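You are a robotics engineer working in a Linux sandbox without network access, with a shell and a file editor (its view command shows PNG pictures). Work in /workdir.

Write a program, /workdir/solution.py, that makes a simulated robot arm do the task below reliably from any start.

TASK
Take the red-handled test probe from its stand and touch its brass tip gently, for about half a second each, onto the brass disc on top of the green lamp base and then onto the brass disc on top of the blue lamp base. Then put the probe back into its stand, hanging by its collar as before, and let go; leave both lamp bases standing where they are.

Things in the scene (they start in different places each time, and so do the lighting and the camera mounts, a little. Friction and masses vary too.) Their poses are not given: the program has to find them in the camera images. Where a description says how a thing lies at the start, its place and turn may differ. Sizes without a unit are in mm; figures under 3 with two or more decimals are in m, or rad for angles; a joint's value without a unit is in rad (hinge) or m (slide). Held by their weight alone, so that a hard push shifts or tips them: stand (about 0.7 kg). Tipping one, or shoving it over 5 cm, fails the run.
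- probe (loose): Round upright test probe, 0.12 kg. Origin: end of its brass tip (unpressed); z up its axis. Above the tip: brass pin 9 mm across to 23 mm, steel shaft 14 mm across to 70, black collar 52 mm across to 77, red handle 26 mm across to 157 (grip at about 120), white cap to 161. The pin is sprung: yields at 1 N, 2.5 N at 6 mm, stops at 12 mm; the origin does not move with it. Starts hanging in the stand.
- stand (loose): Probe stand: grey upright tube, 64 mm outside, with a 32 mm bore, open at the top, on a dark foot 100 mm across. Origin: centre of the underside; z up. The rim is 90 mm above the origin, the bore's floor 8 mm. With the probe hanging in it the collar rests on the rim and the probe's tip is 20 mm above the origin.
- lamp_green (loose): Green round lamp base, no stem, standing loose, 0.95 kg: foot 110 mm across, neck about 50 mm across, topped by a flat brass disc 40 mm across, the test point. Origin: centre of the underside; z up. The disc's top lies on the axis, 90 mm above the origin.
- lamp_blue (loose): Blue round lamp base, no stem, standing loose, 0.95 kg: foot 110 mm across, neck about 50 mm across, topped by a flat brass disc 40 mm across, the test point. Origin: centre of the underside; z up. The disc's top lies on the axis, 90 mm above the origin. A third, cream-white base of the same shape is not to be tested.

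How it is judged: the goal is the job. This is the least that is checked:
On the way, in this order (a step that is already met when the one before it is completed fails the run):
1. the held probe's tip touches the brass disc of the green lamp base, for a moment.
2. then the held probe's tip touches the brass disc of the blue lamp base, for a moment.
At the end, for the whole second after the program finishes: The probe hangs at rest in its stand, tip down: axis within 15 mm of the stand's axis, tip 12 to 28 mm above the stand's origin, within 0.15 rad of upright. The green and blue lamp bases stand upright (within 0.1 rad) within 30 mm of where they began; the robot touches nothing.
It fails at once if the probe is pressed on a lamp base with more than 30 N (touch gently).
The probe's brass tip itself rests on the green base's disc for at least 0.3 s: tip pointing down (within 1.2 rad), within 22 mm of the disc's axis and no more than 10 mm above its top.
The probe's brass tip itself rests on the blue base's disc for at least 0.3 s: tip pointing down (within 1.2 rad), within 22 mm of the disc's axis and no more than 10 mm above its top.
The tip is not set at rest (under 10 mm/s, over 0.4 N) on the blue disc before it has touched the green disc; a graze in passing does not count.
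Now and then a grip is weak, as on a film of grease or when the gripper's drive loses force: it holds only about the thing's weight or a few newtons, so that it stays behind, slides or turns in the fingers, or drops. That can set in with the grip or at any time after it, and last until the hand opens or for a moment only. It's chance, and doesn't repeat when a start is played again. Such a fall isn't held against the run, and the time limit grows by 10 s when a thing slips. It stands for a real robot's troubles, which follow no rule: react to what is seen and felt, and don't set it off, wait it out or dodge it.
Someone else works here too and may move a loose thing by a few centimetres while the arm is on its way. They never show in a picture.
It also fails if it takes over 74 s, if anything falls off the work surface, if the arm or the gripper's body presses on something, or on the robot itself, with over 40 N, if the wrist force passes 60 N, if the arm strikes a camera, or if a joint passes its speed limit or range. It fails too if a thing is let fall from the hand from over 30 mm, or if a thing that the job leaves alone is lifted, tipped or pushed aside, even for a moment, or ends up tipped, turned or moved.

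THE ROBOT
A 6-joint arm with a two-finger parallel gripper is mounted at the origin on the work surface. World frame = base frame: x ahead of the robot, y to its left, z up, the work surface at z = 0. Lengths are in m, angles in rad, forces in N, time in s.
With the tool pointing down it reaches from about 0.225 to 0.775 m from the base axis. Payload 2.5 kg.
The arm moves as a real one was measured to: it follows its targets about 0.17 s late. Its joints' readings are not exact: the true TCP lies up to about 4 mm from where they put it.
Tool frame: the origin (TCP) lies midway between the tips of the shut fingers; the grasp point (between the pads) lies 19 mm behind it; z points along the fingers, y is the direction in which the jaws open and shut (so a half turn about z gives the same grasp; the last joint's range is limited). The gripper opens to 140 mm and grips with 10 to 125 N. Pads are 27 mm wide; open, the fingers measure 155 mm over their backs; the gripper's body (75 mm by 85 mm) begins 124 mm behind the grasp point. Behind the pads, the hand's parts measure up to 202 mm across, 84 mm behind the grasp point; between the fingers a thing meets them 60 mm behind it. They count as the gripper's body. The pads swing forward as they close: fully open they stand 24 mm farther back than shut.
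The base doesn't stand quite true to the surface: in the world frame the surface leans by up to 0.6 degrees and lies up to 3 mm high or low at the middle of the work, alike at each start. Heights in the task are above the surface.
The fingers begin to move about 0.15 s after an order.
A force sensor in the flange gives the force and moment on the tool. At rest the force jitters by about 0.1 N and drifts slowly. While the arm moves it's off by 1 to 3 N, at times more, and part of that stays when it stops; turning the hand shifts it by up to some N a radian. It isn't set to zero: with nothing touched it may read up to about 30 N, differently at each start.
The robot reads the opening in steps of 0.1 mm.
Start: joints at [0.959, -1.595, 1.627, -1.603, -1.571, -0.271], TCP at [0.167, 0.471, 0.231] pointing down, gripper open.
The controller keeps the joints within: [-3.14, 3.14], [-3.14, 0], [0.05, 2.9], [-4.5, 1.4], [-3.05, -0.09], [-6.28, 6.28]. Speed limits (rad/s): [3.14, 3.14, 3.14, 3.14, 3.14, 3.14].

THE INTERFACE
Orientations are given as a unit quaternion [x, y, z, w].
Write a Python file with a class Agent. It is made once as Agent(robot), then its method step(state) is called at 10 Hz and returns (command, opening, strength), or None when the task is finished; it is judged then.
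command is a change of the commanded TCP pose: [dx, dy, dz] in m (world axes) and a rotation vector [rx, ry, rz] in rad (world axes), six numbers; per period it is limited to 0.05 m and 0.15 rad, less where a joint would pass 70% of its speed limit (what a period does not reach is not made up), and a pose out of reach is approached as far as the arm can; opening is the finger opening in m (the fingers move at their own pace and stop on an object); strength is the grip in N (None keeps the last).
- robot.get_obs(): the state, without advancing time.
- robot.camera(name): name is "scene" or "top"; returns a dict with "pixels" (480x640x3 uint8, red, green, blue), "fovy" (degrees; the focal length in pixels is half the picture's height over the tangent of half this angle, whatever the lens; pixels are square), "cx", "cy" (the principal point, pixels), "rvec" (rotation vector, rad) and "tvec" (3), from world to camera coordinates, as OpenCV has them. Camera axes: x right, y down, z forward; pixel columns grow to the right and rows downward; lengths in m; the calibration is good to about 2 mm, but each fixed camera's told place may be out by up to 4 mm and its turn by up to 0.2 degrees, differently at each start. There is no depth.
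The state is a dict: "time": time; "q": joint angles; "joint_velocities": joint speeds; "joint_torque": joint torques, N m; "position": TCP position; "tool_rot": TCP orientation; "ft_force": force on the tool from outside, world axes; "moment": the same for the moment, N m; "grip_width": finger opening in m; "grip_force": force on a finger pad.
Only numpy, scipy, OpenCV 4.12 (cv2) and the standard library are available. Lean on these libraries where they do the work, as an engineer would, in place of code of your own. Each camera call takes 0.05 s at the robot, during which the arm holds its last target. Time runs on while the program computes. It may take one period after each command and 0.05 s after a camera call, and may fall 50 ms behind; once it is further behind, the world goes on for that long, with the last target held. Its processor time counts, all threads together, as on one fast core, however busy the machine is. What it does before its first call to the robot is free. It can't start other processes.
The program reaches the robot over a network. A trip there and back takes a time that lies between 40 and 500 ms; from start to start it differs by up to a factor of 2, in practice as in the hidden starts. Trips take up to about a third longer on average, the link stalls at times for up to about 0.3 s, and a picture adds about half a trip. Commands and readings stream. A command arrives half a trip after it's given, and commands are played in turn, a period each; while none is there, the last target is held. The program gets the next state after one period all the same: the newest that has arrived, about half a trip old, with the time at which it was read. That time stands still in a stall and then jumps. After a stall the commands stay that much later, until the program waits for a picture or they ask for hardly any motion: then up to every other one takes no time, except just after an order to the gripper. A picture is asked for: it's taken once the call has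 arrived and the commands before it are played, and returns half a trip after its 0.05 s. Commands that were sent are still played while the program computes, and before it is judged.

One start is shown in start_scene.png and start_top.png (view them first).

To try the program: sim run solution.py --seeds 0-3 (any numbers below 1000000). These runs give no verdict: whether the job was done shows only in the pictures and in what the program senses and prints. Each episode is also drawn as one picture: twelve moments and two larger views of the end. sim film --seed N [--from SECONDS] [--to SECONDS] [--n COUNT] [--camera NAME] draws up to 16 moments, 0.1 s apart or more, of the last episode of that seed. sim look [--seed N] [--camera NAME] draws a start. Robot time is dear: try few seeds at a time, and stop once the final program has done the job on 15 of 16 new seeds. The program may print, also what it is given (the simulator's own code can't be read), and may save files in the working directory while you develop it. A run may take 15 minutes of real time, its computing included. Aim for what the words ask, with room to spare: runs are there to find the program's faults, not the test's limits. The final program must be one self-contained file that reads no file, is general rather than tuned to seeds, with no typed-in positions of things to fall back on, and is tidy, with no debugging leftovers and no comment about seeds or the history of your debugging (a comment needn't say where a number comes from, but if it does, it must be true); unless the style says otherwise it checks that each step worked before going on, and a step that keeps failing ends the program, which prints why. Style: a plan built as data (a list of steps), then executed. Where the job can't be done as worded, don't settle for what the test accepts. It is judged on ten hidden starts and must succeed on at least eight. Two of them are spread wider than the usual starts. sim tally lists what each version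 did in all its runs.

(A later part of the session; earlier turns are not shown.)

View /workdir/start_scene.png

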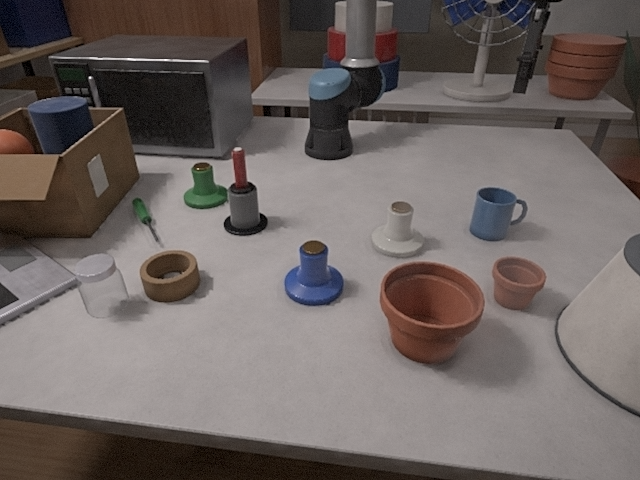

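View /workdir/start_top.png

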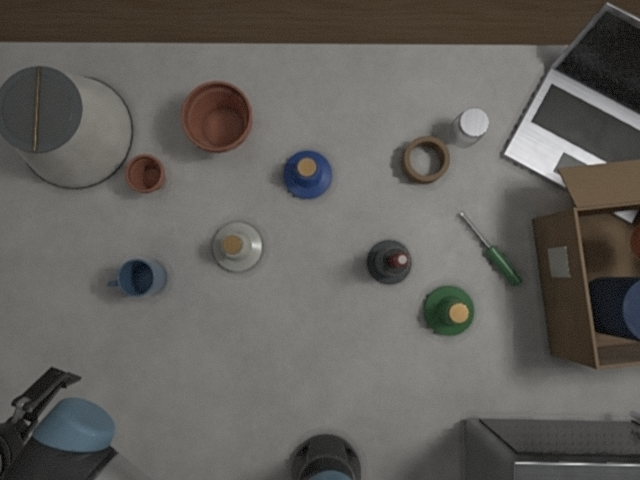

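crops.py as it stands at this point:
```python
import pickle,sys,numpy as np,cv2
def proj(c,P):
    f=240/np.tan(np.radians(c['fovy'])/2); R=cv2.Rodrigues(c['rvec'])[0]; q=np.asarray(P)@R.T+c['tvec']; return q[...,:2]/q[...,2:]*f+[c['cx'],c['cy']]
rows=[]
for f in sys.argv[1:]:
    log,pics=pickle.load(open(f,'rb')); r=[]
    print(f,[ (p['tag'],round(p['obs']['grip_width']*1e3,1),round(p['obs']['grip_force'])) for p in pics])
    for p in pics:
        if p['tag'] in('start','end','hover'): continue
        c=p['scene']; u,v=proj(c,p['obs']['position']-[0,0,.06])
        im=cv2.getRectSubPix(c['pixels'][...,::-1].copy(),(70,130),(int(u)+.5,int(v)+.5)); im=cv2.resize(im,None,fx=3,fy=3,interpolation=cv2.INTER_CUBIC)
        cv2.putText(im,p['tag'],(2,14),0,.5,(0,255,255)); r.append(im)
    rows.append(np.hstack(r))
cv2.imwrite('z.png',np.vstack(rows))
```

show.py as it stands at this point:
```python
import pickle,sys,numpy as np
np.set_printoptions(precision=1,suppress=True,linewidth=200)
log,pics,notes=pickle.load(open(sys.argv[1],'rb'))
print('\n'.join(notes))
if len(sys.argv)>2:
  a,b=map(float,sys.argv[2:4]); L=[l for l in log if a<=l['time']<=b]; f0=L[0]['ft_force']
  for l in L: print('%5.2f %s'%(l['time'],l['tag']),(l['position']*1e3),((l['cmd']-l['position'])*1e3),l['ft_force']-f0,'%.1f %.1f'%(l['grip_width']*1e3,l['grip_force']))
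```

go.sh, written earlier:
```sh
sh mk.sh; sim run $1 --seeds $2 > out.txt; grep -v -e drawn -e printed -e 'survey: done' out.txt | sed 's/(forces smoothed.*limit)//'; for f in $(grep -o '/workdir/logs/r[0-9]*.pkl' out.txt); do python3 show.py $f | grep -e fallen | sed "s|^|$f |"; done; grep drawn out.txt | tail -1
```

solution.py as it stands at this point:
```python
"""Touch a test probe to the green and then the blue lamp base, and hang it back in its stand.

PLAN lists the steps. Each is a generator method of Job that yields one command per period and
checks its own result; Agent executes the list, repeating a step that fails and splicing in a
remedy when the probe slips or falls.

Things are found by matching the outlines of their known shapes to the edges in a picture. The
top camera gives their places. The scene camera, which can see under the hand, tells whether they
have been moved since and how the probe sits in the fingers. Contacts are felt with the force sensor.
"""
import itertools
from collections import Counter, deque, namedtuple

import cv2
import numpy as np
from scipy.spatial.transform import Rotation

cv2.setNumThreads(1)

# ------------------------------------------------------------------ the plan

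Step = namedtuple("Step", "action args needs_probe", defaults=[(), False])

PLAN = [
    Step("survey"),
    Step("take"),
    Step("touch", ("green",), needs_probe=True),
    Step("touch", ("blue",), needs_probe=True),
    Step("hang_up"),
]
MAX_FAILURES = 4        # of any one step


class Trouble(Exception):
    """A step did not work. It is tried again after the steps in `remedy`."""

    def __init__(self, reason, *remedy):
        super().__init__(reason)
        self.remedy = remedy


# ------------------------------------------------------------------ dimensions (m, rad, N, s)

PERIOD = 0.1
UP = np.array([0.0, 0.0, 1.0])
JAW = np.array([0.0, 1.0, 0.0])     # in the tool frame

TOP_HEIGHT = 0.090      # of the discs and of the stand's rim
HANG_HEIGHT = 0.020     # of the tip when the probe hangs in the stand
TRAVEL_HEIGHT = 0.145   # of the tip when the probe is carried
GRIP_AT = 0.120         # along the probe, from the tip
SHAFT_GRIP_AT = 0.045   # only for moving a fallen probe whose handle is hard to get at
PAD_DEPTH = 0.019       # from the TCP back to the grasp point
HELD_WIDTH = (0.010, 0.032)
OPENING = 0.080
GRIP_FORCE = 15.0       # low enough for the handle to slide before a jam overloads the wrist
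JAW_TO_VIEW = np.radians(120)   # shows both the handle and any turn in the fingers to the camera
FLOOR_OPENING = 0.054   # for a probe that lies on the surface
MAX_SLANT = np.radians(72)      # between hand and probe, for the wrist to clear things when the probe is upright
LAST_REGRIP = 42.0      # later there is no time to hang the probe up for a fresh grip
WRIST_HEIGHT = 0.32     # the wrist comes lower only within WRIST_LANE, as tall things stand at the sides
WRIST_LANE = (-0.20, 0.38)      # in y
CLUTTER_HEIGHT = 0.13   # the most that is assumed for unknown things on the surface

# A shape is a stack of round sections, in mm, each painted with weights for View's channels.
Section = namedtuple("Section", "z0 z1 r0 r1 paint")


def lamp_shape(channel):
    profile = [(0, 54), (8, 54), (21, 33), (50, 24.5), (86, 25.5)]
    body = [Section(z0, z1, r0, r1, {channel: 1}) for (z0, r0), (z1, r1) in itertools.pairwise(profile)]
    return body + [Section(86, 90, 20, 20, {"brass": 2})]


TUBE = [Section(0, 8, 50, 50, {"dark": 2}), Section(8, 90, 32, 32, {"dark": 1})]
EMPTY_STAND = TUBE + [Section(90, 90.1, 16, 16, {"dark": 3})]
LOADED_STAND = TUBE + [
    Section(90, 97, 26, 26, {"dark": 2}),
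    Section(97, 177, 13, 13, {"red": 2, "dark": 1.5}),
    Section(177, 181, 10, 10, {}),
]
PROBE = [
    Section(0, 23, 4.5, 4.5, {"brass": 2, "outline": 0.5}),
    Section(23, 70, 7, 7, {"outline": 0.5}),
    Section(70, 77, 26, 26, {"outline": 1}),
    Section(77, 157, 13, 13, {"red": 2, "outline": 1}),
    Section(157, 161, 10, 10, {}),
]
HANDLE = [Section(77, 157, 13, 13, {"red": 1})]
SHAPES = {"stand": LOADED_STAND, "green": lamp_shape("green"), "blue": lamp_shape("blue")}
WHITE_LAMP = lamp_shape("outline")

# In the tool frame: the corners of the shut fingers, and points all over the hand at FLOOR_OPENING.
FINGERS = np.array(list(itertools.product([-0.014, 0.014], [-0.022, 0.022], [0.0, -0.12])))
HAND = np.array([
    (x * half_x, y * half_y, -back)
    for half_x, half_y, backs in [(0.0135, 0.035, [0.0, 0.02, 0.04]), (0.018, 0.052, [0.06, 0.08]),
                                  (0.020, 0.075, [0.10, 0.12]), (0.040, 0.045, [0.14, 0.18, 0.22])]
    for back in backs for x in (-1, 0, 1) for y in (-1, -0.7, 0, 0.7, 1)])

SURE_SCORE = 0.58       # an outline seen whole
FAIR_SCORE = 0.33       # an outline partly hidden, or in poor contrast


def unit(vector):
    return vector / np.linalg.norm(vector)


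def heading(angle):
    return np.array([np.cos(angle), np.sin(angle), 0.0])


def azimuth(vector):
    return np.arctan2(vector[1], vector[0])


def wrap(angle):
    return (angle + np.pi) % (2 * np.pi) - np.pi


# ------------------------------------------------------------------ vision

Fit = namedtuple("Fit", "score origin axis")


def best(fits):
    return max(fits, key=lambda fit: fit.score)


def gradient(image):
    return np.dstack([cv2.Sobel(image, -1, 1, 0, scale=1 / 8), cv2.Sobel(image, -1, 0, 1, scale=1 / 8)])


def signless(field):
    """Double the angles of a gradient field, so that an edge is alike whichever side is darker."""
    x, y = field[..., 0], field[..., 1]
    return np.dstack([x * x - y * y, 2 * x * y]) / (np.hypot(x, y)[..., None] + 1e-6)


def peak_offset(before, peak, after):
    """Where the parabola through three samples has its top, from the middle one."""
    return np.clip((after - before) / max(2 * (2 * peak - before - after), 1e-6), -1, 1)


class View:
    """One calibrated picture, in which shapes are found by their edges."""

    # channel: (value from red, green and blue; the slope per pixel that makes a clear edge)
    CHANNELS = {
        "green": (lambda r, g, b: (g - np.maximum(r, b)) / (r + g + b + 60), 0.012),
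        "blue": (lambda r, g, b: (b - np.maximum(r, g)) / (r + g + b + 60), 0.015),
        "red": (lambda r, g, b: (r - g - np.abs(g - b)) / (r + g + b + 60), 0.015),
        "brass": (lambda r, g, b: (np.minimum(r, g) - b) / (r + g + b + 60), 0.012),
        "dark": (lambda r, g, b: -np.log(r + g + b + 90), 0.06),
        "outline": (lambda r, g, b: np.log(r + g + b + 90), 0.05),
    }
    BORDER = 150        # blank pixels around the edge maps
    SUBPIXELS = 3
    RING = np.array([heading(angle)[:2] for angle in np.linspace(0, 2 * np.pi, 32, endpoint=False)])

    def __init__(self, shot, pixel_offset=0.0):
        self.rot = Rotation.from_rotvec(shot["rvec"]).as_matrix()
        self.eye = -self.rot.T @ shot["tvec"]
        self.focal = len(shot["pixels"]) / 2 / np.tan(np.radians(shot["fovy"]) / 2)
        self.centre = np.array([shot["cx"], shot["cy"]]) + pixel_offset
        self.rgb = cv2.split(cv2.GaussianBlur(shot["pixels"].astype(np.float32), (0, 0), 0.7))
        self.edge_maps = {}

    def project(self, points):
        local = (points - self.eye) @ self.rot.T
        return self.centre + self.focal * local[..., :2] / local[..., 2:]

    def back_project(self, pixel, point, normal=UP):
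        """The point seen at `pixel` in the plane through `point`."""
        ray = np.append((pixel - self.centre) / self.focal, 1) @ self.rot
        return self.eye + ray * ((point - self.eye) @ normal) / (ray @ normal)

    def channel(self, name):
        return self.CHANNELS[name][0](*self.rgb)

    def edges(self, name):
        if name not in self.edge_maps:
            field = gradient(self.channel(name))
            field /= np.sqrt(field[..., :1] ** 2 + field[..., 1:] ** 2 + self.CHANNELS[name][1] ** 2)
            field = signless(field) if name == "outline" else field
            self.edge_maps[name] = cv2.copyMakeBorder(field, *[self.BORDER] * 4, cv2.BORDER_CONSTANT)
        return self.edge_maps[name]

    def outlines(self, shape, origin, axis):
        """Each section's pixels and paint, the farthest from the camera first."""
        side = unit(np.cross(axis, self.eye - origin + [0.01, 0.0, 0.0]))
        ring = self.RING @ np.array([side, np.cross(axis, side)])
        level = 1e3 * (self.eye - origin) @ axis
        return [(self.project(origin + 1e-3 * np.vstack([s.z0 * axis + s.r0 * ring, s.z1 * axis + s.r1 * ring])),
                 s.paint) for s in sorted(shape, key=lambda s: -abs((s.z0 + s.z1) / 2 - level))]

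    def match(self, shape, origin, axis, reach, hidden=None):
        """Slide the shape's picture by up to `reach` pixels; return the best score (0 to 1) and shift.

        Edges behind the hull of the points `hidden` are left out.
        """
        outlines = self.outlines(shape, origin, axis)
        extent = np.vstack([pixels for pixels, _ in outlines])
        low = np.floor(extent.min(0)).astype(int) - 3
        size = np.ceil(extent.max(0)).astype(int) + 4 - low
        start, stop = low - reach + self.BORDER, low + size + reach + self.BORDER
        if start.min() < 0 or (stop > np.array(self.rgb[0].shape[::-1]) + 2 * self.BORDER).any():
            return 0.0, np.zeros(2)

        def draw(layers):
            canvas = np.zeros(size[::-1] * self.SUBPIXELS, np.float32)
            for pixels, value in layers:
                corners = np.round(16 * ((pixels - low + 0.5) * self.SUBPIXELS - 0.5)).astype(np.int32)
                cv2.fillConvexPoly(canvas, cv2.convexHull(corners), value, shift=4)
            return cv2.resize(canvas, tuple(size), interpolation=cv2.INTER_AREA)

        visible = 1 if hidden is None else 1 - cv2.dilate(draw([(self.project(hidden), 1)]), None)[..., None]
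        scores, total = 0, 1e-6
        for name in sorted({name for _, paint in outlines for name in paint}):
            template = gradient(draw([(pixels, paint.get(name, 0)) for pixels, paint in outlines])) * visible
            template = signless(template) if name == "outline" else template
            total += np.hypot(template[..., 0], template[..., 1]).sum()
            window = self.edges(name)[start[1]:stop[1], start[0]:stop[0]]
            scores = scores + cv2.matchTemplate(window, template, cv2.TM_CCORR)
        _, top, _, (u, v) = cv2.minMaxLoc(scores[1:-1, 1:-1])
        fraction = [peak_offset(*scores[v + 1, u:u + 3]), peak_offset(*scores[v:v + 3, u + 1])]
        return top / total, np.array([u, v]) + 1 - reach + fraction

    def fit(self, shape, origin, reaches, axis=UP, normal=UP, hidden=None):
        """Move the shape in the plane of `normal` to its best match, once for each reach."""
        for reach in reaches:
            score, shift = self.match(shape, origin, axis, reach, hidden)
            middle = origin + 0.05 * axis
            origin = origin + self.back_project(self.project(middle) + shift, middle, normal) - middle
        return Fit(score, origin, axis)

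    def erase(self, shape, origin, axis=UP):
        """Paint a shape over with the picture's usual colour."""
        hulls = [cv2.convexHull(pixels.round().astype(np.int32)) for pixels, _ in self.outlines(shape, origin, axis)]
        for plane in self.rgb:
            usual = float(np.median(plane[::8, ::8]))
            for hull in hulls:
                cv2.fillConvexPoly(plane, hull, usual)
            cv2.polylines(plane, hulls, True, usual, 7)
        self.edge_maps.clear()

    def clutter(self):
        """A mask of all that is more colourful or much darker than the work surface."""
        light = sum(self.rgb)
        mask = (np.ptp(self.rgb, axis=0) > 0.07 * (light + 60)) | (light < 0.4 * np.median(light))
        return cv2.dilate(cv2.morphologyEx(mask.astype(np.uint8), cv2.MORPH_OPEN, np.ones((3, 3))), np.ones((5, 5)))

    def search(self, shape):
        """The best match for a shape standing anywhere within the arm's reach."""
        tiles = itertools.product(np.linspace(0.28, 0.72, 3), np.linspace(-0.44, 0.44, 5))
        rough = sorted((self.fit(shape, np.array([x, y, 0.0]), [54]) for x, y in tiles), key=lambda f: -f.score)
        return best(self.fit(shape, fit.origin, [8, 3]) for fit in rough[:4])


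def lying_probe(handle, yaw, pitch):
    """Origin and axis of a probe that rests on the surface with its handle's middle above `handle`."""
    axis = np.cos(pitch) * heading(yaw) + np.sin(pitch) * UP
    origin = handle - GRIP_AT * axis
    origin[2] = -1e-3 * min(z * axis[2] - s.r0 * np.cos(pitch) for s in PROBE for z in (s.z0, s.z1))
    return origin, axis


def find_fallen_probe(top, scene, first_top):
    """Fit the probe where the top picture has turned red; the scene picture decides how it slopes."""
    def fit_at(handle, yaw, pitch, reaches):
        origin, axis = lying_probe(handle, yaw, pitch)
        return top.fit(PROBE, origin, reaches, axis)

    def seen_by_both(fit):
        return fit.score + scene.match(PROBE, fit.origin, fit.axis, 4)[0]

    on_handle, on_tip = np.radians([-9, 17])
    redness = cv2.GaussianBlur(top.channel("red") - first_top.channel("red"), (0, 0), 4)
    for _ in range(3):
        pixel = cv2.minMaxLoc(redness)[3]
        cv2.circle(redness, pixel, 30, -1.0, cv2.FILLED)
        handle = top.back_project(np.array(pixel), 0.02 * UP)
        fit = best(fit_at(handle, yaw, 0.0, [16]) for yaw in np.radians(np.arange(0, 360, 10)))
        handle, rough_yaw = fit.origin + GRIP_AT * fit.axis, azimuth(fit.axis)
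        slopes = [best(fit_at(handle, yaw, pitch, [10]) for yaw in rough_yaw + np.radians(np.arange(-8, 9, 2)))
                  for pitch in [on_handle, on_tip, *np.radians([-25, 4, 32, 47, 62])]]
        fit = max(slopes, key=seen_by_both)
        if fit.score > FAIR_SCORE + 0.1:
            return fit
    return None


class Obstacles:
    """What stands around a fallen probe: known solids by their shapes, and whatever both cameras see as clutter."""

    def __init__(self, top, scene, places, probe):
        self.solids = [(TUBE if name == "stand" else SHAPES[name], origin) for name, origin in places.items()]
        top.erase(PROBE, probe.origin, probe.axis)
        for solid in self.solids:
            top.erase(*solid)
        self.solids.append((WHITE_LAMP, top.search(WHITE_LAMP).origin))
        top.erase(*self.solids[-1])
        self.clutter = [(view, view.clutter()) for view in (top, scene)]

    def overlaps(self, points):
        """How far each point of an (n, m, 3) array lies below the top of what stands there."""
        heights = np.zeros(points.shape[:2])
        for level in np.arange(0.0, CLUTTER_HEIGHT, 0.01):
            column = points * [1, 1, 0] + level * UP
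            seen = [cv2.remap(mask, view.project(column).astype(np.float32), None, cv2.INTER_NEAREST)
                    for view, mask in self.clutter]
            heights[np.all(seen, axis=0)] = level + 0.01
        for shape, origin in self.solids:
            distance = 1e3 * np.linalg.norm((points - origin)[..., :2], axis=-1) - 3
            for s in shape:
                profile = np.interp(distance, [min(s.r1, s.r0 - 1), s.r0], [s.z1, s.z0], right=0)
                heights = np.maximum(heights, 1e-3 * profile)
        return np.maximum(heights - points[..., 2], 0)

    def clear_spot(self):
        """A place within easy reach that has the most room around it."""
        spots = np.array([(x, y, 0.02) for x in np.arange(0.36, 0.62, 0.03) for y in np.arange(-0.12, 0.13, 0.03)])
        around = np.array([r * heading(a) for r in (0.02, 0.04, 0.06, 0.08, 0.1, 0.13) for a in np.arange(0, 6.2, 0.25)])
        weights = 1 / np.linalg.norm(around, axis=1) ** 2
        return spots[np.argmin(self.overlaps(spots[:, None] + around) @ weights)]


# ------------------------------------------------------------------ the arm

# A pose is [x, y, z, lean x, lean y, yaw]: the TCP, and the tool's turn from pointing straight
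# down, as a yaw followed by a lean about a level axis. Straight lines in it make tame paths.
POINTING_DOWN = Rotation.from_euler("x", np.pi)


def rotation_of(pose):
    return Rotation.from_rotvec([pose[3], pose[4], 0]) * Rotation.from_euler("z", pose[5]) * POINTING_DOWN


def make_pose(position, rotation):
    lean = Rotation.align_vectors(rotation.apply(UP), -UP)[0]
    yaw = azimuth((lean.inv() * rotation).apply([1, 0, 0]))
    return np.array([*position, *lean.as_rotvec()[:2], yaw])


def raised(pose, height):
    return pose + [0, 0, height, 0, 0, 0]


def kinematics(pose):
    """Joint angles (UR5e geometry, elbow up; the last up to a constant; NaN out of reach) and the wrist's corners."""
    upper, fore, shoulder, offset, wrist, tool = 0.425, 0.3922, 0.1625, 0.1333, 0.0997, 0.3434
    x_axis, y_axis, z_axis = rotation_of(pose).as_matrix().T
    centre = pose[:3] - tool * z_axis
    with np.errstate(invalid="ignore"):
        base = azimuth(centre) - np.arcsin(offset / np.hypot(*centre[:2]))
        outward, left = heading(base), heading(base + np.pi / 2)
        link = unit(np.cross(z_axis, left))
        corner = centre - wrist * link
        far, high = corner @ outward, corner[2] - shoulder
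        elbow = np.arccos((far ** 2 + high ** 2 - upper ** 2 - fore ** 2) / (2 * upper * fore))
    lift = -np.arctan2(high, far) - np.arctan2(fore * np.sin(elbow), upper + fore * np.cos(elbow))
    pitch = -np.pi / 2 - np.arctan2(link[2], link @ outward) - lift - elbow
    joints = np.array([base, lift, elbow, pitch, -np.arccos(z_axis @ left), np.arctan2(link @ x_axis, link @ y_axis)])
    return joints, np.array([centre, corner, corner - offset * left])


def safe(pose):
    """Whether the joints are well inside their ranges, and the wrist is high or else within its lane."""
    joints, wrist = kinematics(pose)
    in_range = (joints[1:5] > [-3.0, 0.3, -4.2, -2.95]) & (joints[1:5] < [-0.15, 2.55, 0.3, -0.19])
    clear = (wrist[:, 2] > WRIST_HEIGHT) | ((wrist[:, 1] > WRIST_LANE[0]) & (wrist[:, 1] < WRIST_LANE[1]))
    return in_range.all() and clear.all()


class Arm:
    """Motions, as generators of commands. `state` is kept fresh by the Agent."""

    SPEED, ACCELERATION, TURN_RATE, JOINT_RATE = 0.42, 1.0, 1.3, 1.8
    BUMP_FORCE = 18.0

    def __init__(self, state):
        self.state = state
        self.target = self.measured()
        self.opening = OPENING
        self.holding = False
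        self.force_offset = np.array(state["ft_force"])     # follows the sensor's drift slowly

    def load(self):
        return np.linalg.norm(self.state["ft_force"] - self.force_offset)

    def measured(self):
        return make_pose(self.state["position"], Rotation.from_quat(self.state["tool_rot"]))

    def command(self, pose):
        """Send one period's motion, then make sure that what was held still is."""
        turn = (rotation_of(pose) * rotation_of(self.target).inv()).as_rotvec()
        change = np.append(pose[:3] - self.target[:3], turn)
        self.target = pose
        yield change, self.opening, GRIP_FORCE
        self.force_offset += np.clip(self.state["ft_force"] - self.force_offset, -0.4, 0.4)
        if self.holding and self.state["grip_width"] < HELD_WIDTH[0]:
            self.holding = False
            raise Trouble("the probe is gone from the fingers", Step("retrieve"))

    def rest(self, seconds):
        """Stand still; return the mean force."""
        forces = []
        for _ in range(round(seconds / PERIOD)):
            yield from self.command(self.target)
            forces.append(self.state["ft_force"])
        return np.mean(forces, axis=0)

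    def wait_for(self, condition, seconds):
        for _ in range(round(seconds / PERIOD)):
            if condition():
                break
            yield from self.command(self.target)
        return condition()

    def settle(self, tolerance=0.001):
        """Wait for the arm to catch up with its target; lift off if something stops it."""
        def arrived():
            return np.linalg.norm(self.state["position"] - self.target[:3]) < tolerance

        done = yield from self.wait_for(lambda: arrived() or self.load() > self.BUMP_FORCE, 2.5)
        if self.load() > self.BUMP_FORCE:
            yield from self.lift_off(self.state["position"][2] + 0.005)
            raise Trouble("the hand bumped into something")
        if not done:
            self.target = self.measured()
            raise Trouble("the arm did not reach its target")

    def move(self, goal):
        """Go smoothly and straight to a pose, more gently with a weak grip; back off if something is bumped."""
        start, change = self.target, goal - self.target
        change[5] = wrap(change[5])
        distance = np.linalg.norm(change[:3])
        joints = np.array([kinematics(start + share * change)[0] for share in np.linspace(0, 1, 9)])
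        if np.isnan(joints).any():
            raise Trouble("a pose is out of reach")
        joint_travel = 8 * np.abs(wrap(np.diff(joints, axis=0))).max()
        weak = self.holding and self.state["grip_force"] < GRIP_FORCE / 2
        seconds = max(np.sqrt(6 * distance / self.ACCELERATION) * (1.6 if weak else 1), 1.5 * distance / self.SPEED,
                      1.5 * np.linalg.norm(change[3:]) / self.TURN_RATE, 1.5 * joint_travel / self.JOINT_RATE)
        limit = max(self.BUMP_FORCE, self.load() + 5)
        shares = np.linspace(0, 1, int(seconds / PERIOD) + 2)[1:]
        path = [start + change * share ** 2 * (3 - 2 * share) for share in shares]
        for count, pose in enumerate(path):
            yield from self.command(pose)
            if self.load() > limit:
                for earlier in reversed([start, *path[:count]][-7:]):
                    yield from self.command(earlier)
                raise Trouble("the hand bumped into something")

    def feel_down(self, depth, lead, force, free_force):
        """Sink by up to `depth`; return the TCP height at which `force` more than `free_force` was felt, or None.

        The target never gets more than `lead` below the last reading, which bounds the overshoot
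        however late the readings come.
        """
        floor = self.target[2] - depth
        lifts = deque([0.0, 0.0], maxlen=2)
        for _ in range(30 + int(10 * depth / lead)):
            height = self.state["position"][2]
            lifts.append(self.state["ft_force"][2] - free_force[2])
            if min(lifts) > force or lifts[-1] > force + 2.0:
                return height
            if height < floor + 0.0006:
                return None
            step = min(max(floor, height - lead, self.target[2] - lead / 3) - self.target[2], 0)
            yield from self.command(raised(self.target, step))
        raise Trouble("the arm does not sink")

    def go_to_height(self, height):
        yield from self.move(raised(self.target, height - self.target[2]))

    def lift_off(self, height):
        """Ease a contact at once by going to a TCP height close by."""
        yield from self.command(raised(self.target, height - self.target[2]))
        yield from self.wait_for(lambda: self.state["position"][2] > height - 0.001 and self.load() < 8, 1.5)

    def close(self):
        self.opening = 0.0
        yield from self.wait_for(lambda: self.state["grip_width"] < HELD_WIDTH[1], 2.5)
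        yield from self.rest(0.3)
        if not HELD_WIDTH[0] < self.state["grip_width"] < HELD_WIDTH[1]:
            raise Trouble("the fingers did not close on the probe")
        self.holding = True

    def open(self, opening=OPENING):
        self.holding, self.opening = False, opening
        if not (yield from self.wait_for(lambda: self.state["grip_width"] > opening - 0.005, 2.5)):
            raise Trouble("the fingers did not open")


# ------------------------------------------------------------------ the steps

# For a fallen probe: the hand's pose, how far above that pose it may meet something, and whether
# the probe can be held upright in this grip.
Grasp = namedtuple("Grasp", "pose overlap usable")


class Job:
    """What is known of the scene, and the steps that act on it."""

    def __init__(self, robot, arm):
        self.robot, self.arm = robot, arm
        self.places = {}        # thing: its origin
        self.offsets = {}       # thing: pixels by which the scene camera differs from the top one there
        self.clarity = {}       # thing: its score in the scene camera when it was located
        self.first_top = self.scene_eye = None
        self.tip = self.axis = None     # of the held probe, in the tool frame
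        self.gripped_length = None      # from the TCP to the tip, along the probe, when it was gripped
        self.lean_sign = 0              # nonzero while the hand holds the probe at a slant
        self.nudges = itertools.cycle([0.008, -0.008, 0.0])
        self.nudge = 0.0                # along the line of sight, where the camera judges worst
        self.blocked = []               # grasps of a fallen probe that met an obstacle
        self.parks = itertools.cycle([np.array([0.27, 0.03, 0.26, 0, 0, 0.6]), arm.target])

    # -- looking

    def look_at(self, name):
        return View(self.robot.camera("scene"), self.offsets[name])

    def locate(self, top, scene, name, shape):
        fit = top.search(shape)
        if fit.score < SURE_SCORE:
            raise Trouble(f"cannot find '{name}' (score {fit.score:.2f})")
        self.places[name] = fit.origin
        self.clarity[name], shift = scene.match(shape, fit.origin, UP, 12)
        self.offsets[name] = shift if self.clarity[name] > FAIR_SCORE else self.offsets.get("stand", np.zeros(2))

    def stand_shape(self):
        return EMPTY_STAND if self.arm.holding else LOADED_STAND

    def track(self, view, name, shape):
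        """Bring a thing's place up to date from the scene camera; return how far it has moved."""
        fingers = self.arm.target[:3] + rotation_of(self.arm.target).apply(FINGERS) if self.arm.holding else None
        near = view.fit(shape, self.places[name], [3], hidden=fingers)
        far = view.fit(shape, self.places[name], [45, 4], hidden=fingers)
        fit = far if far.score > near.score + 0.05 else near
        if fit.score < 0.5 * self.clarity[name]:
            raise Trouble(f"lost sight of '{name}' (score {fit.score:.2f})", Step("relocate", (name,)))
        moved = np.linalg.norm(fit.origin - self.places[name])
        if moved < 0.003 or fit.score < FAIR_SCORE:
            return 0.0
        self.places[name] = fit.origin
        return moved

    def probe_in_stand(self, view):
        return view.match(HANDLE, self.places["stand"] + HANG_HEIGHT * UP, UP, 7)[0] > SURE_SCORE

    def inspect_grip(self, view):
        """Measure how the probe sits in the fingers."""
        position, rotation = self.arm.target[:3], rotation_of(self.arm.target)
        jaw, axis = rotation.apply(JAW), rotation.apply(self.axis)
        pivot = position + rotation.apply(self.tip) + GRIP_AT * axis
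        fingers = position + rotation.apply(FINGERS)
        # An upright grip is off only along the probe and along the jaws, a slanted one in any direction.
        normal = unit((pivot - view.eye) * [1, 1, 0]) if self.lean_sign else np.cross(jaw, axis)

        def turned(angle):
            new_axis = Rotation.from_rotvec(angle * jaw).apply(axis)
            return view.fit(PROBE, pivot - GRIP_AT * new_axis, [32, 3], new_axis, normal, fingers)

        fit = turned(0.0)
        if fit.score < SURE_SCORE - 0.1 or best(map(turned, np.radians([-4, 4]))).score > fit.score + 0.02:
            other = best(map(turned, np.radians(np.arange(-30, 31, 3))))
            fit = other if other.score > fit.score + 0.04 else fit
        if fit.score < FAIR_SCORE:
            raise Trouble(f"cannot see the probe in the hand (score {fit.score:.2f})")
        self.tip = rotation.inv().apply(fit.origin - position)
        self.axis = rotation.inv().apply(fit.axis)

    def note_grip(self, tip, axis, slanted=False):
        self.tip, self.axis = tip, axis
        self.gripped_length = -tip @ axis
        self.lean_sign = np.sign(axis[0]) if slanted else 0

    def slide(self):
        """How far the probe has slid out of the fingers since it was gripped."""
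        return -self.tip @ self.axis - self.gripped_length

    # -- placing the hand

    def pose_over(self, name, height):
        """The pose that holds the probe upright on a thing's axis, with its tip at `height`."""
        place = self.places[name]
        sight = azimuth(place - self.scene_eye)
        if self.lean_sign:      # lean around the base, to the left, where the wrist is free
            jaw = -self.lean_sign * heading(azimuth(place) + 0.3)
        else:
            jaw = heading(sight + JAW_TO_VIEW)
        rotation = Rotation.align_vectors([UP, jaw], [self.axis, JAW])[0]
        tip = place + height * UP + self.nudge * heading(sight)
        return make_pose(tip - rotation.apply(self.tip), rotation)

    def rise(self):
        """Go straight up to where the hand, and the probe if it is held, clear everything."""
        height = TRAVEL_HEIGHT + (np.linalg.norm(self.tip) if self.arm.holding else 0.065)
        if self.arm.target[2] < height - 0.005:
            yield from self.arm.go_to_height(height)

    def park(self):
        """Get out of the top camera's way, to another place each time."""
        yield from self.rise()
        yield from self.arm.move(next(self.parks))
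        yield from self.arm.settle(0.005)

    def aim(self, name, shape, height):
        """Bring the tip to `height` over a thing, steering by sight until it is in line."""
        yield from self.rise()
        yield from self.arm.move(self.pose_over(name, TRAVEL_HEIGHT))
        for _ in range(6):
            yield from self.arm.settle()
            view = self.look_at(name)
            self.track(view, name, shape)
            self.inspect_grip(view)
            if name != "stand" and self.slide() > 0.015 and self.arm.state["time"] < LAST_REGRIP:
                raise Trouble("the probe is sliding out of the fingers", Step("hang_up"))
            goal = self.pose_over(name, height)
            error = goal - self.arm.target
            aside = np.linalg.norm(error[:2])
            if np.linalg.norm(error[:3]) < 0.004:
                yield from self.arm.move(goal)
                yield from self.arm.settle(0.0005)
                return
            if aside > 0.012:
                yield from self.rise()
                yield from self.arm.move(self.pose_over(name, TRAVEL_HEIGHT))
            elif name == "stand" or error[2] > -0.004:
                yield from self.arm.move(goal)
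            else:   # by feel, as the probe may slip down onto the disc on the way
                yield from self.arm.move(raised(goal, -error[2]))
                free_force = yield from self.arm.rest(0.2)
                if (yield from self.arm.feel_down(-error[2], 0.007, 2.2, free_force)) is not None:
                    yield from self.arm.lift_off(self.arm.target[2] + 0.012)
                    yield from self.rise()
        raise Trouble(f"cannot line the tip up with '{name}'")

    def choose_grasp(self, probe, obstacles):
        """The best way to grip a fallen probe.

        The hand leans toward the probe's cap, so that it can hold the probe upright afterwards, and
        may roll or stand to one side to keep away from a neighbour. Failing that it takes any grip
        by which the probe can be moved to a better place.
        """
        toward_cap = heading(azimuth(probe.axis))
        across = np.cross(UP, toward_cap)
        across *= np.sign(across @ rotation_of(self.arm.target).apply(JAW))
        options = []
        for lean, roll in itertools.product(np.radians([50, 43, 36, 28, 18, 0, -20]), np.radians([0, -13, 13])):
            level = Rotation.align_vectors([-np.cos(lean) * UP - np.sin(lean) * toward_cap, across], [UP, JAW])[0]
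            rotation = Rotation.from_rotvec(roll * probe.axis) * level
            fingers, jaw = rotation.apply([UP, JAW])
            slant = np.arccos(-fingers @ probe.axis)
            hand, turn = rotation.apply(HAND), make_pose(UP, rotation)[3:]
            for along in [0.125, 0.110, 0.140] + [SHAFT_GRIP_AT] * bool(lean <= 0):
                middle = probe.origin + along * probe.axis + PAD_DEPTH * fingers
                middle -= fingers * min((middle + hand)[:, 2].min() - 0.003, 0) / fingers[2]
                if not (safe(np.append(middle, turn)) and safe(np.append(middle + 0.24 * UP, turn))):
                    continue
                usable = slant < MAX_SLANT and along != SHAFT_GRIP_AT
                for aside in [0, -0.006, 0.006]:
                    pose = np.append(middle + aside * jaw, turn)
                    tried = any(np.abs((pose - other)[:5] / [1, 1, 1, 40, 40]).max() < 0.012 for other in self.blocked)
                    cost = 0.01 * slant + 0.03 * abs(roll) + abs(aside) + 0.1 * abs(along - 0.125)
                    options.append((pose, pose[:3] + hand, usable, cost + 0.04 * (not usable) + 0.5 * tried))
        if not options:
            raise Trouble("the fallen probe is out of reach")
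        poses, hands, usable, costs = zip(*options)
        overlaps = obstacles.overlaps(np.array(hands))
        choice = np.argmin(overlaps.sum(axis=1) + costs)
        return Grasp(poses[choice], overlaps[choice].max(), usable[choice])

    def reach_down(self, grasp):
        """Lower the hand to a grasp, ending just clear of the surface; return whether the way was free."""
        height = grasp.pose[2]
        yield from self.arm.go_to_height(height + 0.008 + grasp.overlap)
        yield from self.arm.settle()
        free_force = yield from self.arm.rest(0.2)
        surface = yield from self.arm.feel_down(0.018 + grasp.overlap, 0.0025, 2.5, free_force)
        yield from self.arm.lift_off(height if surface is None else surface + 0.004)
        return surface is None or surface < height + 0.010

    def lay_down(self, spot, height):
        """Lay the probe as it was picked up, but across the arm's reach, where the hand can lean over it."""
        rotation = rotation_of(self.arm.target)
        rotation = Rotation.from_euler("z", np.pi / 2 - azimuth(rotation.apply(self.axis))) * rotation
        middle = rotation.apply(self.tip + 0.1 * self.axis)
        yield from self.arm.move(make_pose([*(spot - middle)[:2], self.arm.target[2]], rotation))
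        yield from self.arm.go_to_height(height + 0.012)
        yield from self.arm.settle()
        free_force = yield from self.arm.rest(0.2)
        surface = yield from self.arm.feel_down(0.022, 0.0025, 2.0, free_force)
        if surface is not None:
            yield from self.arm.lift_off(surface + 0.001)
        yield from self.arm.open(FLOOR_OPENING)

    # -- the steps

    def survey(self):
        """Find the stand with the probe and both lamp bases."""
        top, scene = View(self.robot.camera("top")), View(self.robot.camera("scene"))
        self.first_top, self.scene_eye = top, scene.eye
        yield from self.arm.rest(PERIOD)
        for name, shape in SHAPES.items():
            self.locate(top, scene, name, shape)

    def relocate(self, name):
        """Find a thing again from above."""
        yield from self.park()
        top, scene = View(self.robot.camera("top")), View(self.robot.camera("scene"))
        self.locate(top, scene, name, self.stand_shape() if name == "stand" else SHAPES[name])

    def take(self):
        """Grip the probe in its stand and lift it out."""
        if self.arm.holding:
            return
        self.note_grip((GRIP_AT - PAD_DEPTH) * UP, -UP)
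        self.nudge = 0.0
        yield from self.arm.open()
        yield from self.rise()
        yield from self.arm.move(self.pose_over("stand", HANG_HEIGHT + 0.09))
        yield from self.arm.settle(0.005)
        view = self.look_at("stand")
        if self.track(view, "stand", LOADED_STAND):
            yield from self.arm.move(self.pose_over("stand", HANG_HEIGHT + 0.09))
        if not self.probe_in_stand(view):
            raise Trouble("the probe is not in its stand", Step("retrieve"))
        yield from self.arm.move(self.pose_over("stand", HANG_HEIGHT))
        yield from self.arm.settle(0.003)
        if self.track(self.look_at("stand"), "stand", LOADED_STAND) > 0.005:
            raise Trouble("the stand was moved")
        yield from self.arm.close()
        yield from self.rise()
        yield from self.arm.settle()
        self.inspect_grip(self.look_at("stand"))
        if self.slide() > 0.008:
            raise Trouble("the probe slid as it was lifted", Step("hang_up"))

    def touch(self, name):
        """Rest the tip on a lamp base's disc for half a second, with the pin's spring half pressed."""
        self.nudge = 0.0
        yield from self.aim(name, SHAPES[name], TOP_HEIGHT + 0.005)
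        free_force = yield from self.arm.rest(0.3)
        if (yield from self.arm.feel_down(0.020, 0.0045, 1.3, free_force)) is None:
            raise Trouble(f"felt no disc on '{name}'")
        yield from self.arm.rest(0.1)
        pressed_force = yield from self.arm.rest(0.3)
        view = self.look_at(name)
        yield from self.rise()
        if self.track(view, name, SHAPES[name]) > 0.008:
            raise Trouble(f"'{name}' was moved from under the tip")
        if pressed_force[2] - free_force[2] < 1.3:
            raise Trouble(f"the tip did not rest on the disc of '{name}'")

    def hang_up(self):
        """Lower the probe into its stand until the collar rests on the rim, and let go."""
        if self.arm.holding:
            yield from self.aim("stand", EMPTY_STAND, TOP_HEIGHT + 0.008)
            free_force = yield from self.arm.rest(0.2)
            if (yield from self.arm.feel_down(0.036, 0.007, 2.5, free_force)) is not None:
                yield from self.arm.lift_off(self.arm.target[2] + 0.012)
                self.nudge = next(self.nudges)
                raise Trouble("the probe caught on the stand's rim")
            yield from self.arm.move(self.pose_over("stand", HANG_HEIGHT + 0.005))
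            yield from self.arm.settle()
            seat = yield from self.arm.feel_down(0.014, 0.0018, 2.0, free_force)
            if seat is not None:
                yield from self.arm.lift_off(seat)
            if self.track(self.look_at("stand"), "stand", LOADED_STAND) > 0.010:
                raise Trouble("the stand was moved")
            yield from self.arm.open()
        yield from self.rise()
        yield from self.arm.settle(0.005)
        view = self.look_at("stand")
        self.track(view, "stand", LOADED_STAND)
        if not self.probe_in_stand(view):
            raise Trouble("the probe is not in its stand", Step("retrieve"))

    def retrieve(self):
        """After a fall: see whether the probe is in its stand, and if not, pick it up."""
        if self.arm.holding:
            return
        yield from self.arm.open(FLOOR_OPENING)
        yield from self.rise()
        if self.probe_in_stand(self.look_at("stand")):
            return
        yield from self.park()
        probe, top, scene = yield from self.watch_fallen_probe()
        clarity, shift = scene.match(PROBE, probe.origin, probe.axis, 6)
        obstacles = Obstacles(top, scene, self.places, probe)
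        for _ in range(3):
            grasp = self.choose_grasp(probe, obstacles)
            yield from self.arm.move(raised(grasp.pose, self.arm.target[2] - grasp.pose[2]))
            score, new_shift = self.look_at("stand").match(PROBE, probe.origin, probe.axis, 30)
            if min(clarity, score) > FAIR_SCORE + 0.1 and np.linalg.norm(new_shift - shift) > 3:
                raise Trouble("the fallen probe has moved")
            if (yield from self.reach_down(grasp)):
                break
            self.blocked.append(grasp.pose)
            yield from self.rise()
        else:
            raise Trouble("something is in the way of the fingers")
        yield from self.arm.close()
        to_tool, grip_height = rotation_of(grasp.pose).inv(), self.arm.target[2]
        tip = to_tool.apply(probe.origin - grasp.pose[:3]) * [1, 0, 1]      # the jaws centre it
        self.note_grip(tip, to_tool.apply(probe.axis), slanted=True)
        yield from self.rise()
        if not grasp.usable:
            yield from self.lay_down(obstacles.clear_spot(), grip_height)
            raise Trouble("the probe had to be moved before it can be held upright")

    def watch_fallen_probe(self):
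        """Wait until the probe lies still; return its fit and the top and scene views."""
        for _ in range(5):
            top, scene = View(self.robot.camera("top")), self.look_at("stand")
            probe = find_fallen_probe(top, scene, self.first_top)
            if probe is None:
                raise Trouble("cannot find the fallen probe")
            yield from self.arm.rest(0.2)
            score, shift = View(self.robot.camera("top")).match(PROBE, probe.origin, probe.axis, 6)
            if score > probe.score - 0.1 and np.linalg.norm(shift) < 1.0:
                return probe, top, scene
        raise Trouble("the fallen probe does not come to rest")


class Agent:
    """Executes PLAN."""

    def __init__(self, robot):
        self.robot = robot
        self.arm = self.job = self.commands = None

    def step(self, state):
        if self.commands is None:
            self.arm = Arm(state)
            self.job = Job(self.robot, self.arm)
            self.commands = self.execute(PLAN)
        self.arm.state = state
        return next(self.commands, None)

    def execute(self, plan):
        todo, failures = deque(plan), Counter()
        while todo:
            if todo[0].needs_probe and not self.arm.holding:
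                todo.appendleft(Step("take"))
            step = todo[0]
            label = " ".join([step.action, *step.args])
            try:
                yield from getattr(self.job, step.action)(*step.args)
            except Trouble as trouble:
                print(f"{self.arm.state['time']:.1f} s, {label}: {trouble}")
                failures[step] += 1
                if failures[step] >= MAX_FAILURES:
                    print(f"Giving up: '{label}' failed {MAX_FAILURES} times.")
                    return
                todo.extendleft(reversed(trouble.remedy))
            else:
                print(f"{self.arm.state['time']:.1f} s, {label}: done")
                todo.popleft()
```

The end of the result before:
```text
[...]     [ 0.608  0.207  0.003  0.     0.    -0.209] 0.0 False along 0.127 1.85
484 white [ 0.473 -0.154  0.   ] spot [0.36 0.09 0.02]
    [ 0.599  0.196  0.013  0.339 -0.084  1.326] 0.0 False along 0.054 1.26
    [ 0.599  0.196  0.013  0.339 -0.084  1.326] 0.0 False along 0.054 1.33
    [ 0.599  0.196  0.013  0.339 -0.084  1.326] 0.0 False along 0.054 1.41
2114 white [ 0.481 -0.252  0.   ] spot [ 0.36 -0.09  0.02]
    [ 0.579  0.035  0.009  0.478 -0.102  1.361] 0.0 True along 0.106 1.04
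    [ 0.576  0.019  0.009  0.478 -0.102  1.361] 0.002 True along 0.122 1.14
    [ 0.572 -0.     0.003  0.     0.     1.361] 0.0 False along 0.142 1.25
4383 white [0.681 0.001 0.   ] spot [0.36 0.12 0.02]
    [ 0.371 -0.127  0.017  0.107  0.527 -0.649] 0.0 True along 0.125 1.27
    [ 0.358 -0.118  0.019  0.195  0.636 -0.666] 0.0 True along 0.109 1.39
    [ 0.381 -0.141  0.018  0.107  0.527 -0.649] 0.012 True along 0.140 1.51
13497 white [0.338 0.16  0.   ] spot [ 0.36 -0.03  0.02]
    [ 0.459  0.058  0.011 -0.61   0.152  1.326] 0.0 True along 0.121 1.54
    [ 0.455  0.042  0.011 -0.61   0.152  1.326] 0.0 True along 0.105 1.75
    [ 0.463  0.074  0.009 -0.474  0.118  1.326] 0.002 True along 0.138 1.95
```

```bash
cd /workdir; sed -i 's/np.arange(0.36, 0.62, 0.03)/np.arange(0.39, 0.62, 0.03)/' solution.py; sh go.sh drop.py 13-18
```

```text
seed 13: ran (73.93 s, 0.61 s of it while the program computed)
  peaks : {'wrist_N': 13.9, 'joint_speed': 0.49}
    6.2 s, take: the probe is gone from the fingers
    6.8 s, retrieve: done
    12.0 s, take: done
    forced drop at 13.0
    13.8 s, touch green: the probe is gone from the fingers
    43.2 s, retrieve: something is in the way of the fingers
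    71.8 s, retrieve: something is in the way of the fingers
    /workdir/logs/r11033.pkl grip force [ 0.   0.  17.1] max moved 0.0
seed 14: ran (73.92 s, 0.7 s of it while the program computed)
  peaks : {'wrist_N': 28.8, 'joint_speed': 0.48}
    6.9 s, take: done
    forced drop at 7.9
    8.7 s, touch green: the probe is gone from the fingers
    29.7 s, retrieve: the probe had to be moved before it can be held upright
    44.5 s, retrieve: done
    54.5 s, touch green: done
    62.9 s, touch blue: done
    72.3 s, hang_up: done
    /workdir/logs/r11036.pkl grip force [ 0.  16.4 19. ] max moved 0.0
seed 15: ran (46.73 s, 0.35 s of it while the program computed)
  peaks : {'wrist_N': 28.34, 'joint_speed': 0.4}
    6.8 s, take: done
    15.6 s, touch green: done
    22.9 s, touch blue: done
    forced drop at 23.4
    24.2 s, hang_up: the probe is gone from the fingers
    35.3 s, retrieve: done
    45.2 s, hang_up: done
    /workdir/logs/r11034.pkl grip force [ 0.  18.  18.3] max moved 0.0
seed 16: ran (46.86 s, 0.53 s of it while the program computed)
  peaks : {'wrist_N': 25.57, 'joint_speed': 0.4}
    6.6 s, take: done
    15.0 s, touch green: done
    forced drop at 15.7
    16.5 s, touch blue: the probe is gone from the fingers
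    28.0 s, retrieve: done
    36.1 s, touch blue: done
    45.3 s, hang_up: done
    /workdir/logs/r11035.pkl grip force [ 0.  14.5 15.1] max moved 0.0
seed 17: ran (64.98 s, 0.89 s of it while the program computed)
  peaks : {'wrist_N': 29.87, 'joint_speed': 0.4}
    6.3 s, take: done
    13.8 s, touch green: done
    forced drop at 14.6
    15.4 s, touch blue: the probe is gone from the fingers
    33.0 s, retrieve: the probe had to be moved before it can be held upright
    45.6 s, retrieve: done
    54.6 s, touch blue: done
    63.5 s, hang_up: done
    /workdir/logs/r13845.pkl grip force [ 0.  15.8 18.9] max moved 0.0
seed 18: ran (73.74 s, 0.82 s of it while the program computed)
  peaks : {'wrist_N': 20.05, 'joint_speed': 0.52}
    6.5 s, take: done
    forced drop at 7.0
    7.8 s, touch green: the probe is gone from the fingers
    27.2 s, retrieve: the probe had to be moved before it can be held upright
    42.3 s, retrieve: done
    52.1 s, touch green: done
    61.1 s, touch blue: done
    72.2 s, hang_up: done
    /workdir/logs/r13944.pkl grip force [ 0.  18.  18.6] max moved 0.0
6 run
/workdir/logs/r11033.pkl 17.6 fallen sc 0.61 org [607. 152.  38.] yaw 74 pitch -9 grasp [618. 200.  14.] lean 23 overlap 94 usable False
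/workdir/logs/r11033.pkl 27.9 fallen sc 0.61 org [607. 152.  38.] yaw 74 pitch -9 grasp [609. 197.  13.] lean 13 overlap 104 usable False
/workdir/logs/r11033.pkl 35.0 fallen sc 0.61 org [607. 152.  38.] yaw 74 pitch -9 grasp [618. 200.  14.] lean 23 overlap 94 usable False
/workdir/logs/r11033.pkl 46.6 fallen sc 0.62 org [606. 152.  38.] yaw 74 pitch -9 grasp [618. 201.  14.] lean 23 overlap 94 usable False
/workdir/logs/r11033.pkl 56.7 fallen sc 0.62 org [606. 152.  38.] yaw 74 pitch -9 grasp [618. 201.  14.] lean 23 overlap 94 usable False
/workdir/logs/r11033.pkl 64.1 fallen sc 0.62 org [606. 152.  38.] yaw 74 pitch -9 grasp [618. 201.  14.] lean 23 overlap 94 usable False
/workdir/logs/r11036.pkl 12.1 fallen sc 0.76 org [ 646. -137.   38.] yaw -142 pitch -9 grasp [ 549. -213.    3.] lean 0 overlap 0 usable False
/workdir/logs/r11036.pkl 35.5 fallen sc 0.73 org [387. -70.  38.] yaw 90 pitch -9 grasp [387.  47.  13.] lean 50 overlap 0 usable True
/workdir/logs/r11034.pkl 27.3 fallen sc 0.64 org [601. 135.  38.] yaw -102 pitch -9 grasp [580.  35.   9.] lean 28 overlap 0 usable True
/workdir/logs/r11035.pkl 19.6 fallen sc 0.73 org [265. -66.  38.] yaw -32 pitch -9 grasp [ 369. -132.   17.] lean 31 overlap 0 usable True
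/workdir/logs/r13845.pkl 18.6 fallen sc 0.64 org [605.  28.  38.] yaw 74 pitch -9 grasp [639. 147.   3.] lean 0 overlap 0 usable False
/workdir/logs/r13845.pkl 37.0 fallen sc 0.68 org [400.  23.  38.] yaw 94 pitch -9 grasp [391. 141.  12.] lean 43 overlap 0 usable True
/workdir/logs/r13944.pkl 10.9 fallen sc 0.70 org [488. -71.  38.] yaw -128 pitch -9 grasp [ 413. -168.   15.] lean 22 overlap 0 usable False
/workdir/logs/r13944.pkl 32.9 fallen sc 0.72 org [ 514. -189.   38.] yaw 92 pitch -9 grasp [510. -71.  12.] lean 43 overlap 0 usable True
seed 18 drawn, picture: /workdir/pics/film_48_18.png
```

```bash
cd /workdir; cat > crops.py <<'E'
# close-ups: the pictures taken while the tip is pressed on each disc, the last before hanging up, and the last of all
import pickle,sys,numpy as np,cv2
from solution import *
tiles=[]
for f in sys.argv[1:]:
    log,pics,notes=pickle.load(open(f,'rb')); r=[]
    sc=[p for p in pics if p['name']=='scene' and p['tip'] is not None]
    def tip(p): return p['target'][:3]+rotation_of(p['target']).apply(p['tip'])
    for k in('green','blue','stand'):
        c=[p for p in sc if np.linalg.norm((tip(p)-p['places'][k])[:2])<.02 and tip(p)[2]<.0905] if k!='stand' else sc[-1:]
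        if not c: r.append(np.zeros((270,160,3),'u1')); continue
        p=c[-1]; V=View(p['shot'],p['offsets'][k]); u,v=V.project(p['places'][k]+.1*UP)
        h,w=(68,40) if k!='stand' else (112,66)
        im=cv2.resize(cv2.getRectSubPix(p['shot']['pixels'][...,::-1].copy(),(w,h),(float(u),float(v))),(160,270),interpolation=cv2.INTER_CUBIC)
        cv2.putText(im,f.split('/')[-1][:-4],(2,14),0,.45,(0,255,255)); r.append(im)
    tiles.append(np.hstack(r))
while len(tiles)%4: tiles.append(tiles[0]*0)
cv2.imwrite('z.png',np.vstack([np.hstack(tiles[i:i+4]) for i in range(0,len(tiles),4)]))
E
python3 crops.py logs/r{11036,11034,11035,13845,13944,483}.pkl; python3 show.py logs/r13944.pkl
```

View /workdir/z.png

View /workdir/pics/film_48_18.png

```text
2.8 track stand 0.0 sc 0.56
2.8 in stand 0.66
4.2 track stand 0.0 sc 0.57
6.5 grip tip [-0.   2.7 99.8] tilt 0 sc [0.56 0.52 0.54]
8.2 in stand 0.04
10.9 fallen sc 0.70 org [488. -71.  38.] yaw -128 pitch -9 grasp [ 413. -168.   15.] lean 22 overlap 0 usable False
28.3 in stand 0.03
32.9 fallen sc 0.72 org [ 514. -189.   38.] yaw 92 pitch -9 grasp [510. -71.  12.] lean 43 overlap 0 usable True
45.9 track green 0.0 sc 0.72
45.9 grip tip [-103.4   -0.3   62.1] tilt 56 sc [0.6  0.53 0.55]
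49.4 track green 0.0 sc 0.69
49.4 grip tip [-103.5   -0.4   62.2] tilt 56 sc [0.62 0.53 0.54]
52.1 track green 0.0 sc 0.70
54.6 track blue 0.0 sc 0.74
54.6 grip tip [-102.8   -1.5   61.2] tilt 56 sc [0.7  0.65 0.66]
58.1 track blue 0.0 sc 0.73
58.1 grip tip [-102.8   -1.6   61.1] tilt 56 sc [0.71 0.65 0.67]
61.1 track blue 0.0 sc 0.74
62.8 track stand 0.0 sc 0.58
62.8 grip tip [-102.5   -1.5   61.2] tilt 56 sc [0.62 0.52 0.52]
64.0 track stand 0.0 sc 0.60
64.0 grip tip [-103.2   -1.3   62.4] tilt 56 sc [0.61 0.48 0.47]
70.2 track stand 0.0 sc 0.55
72.2 track stand 0.0 sc 0.54
72.2 in stand 0.65
```

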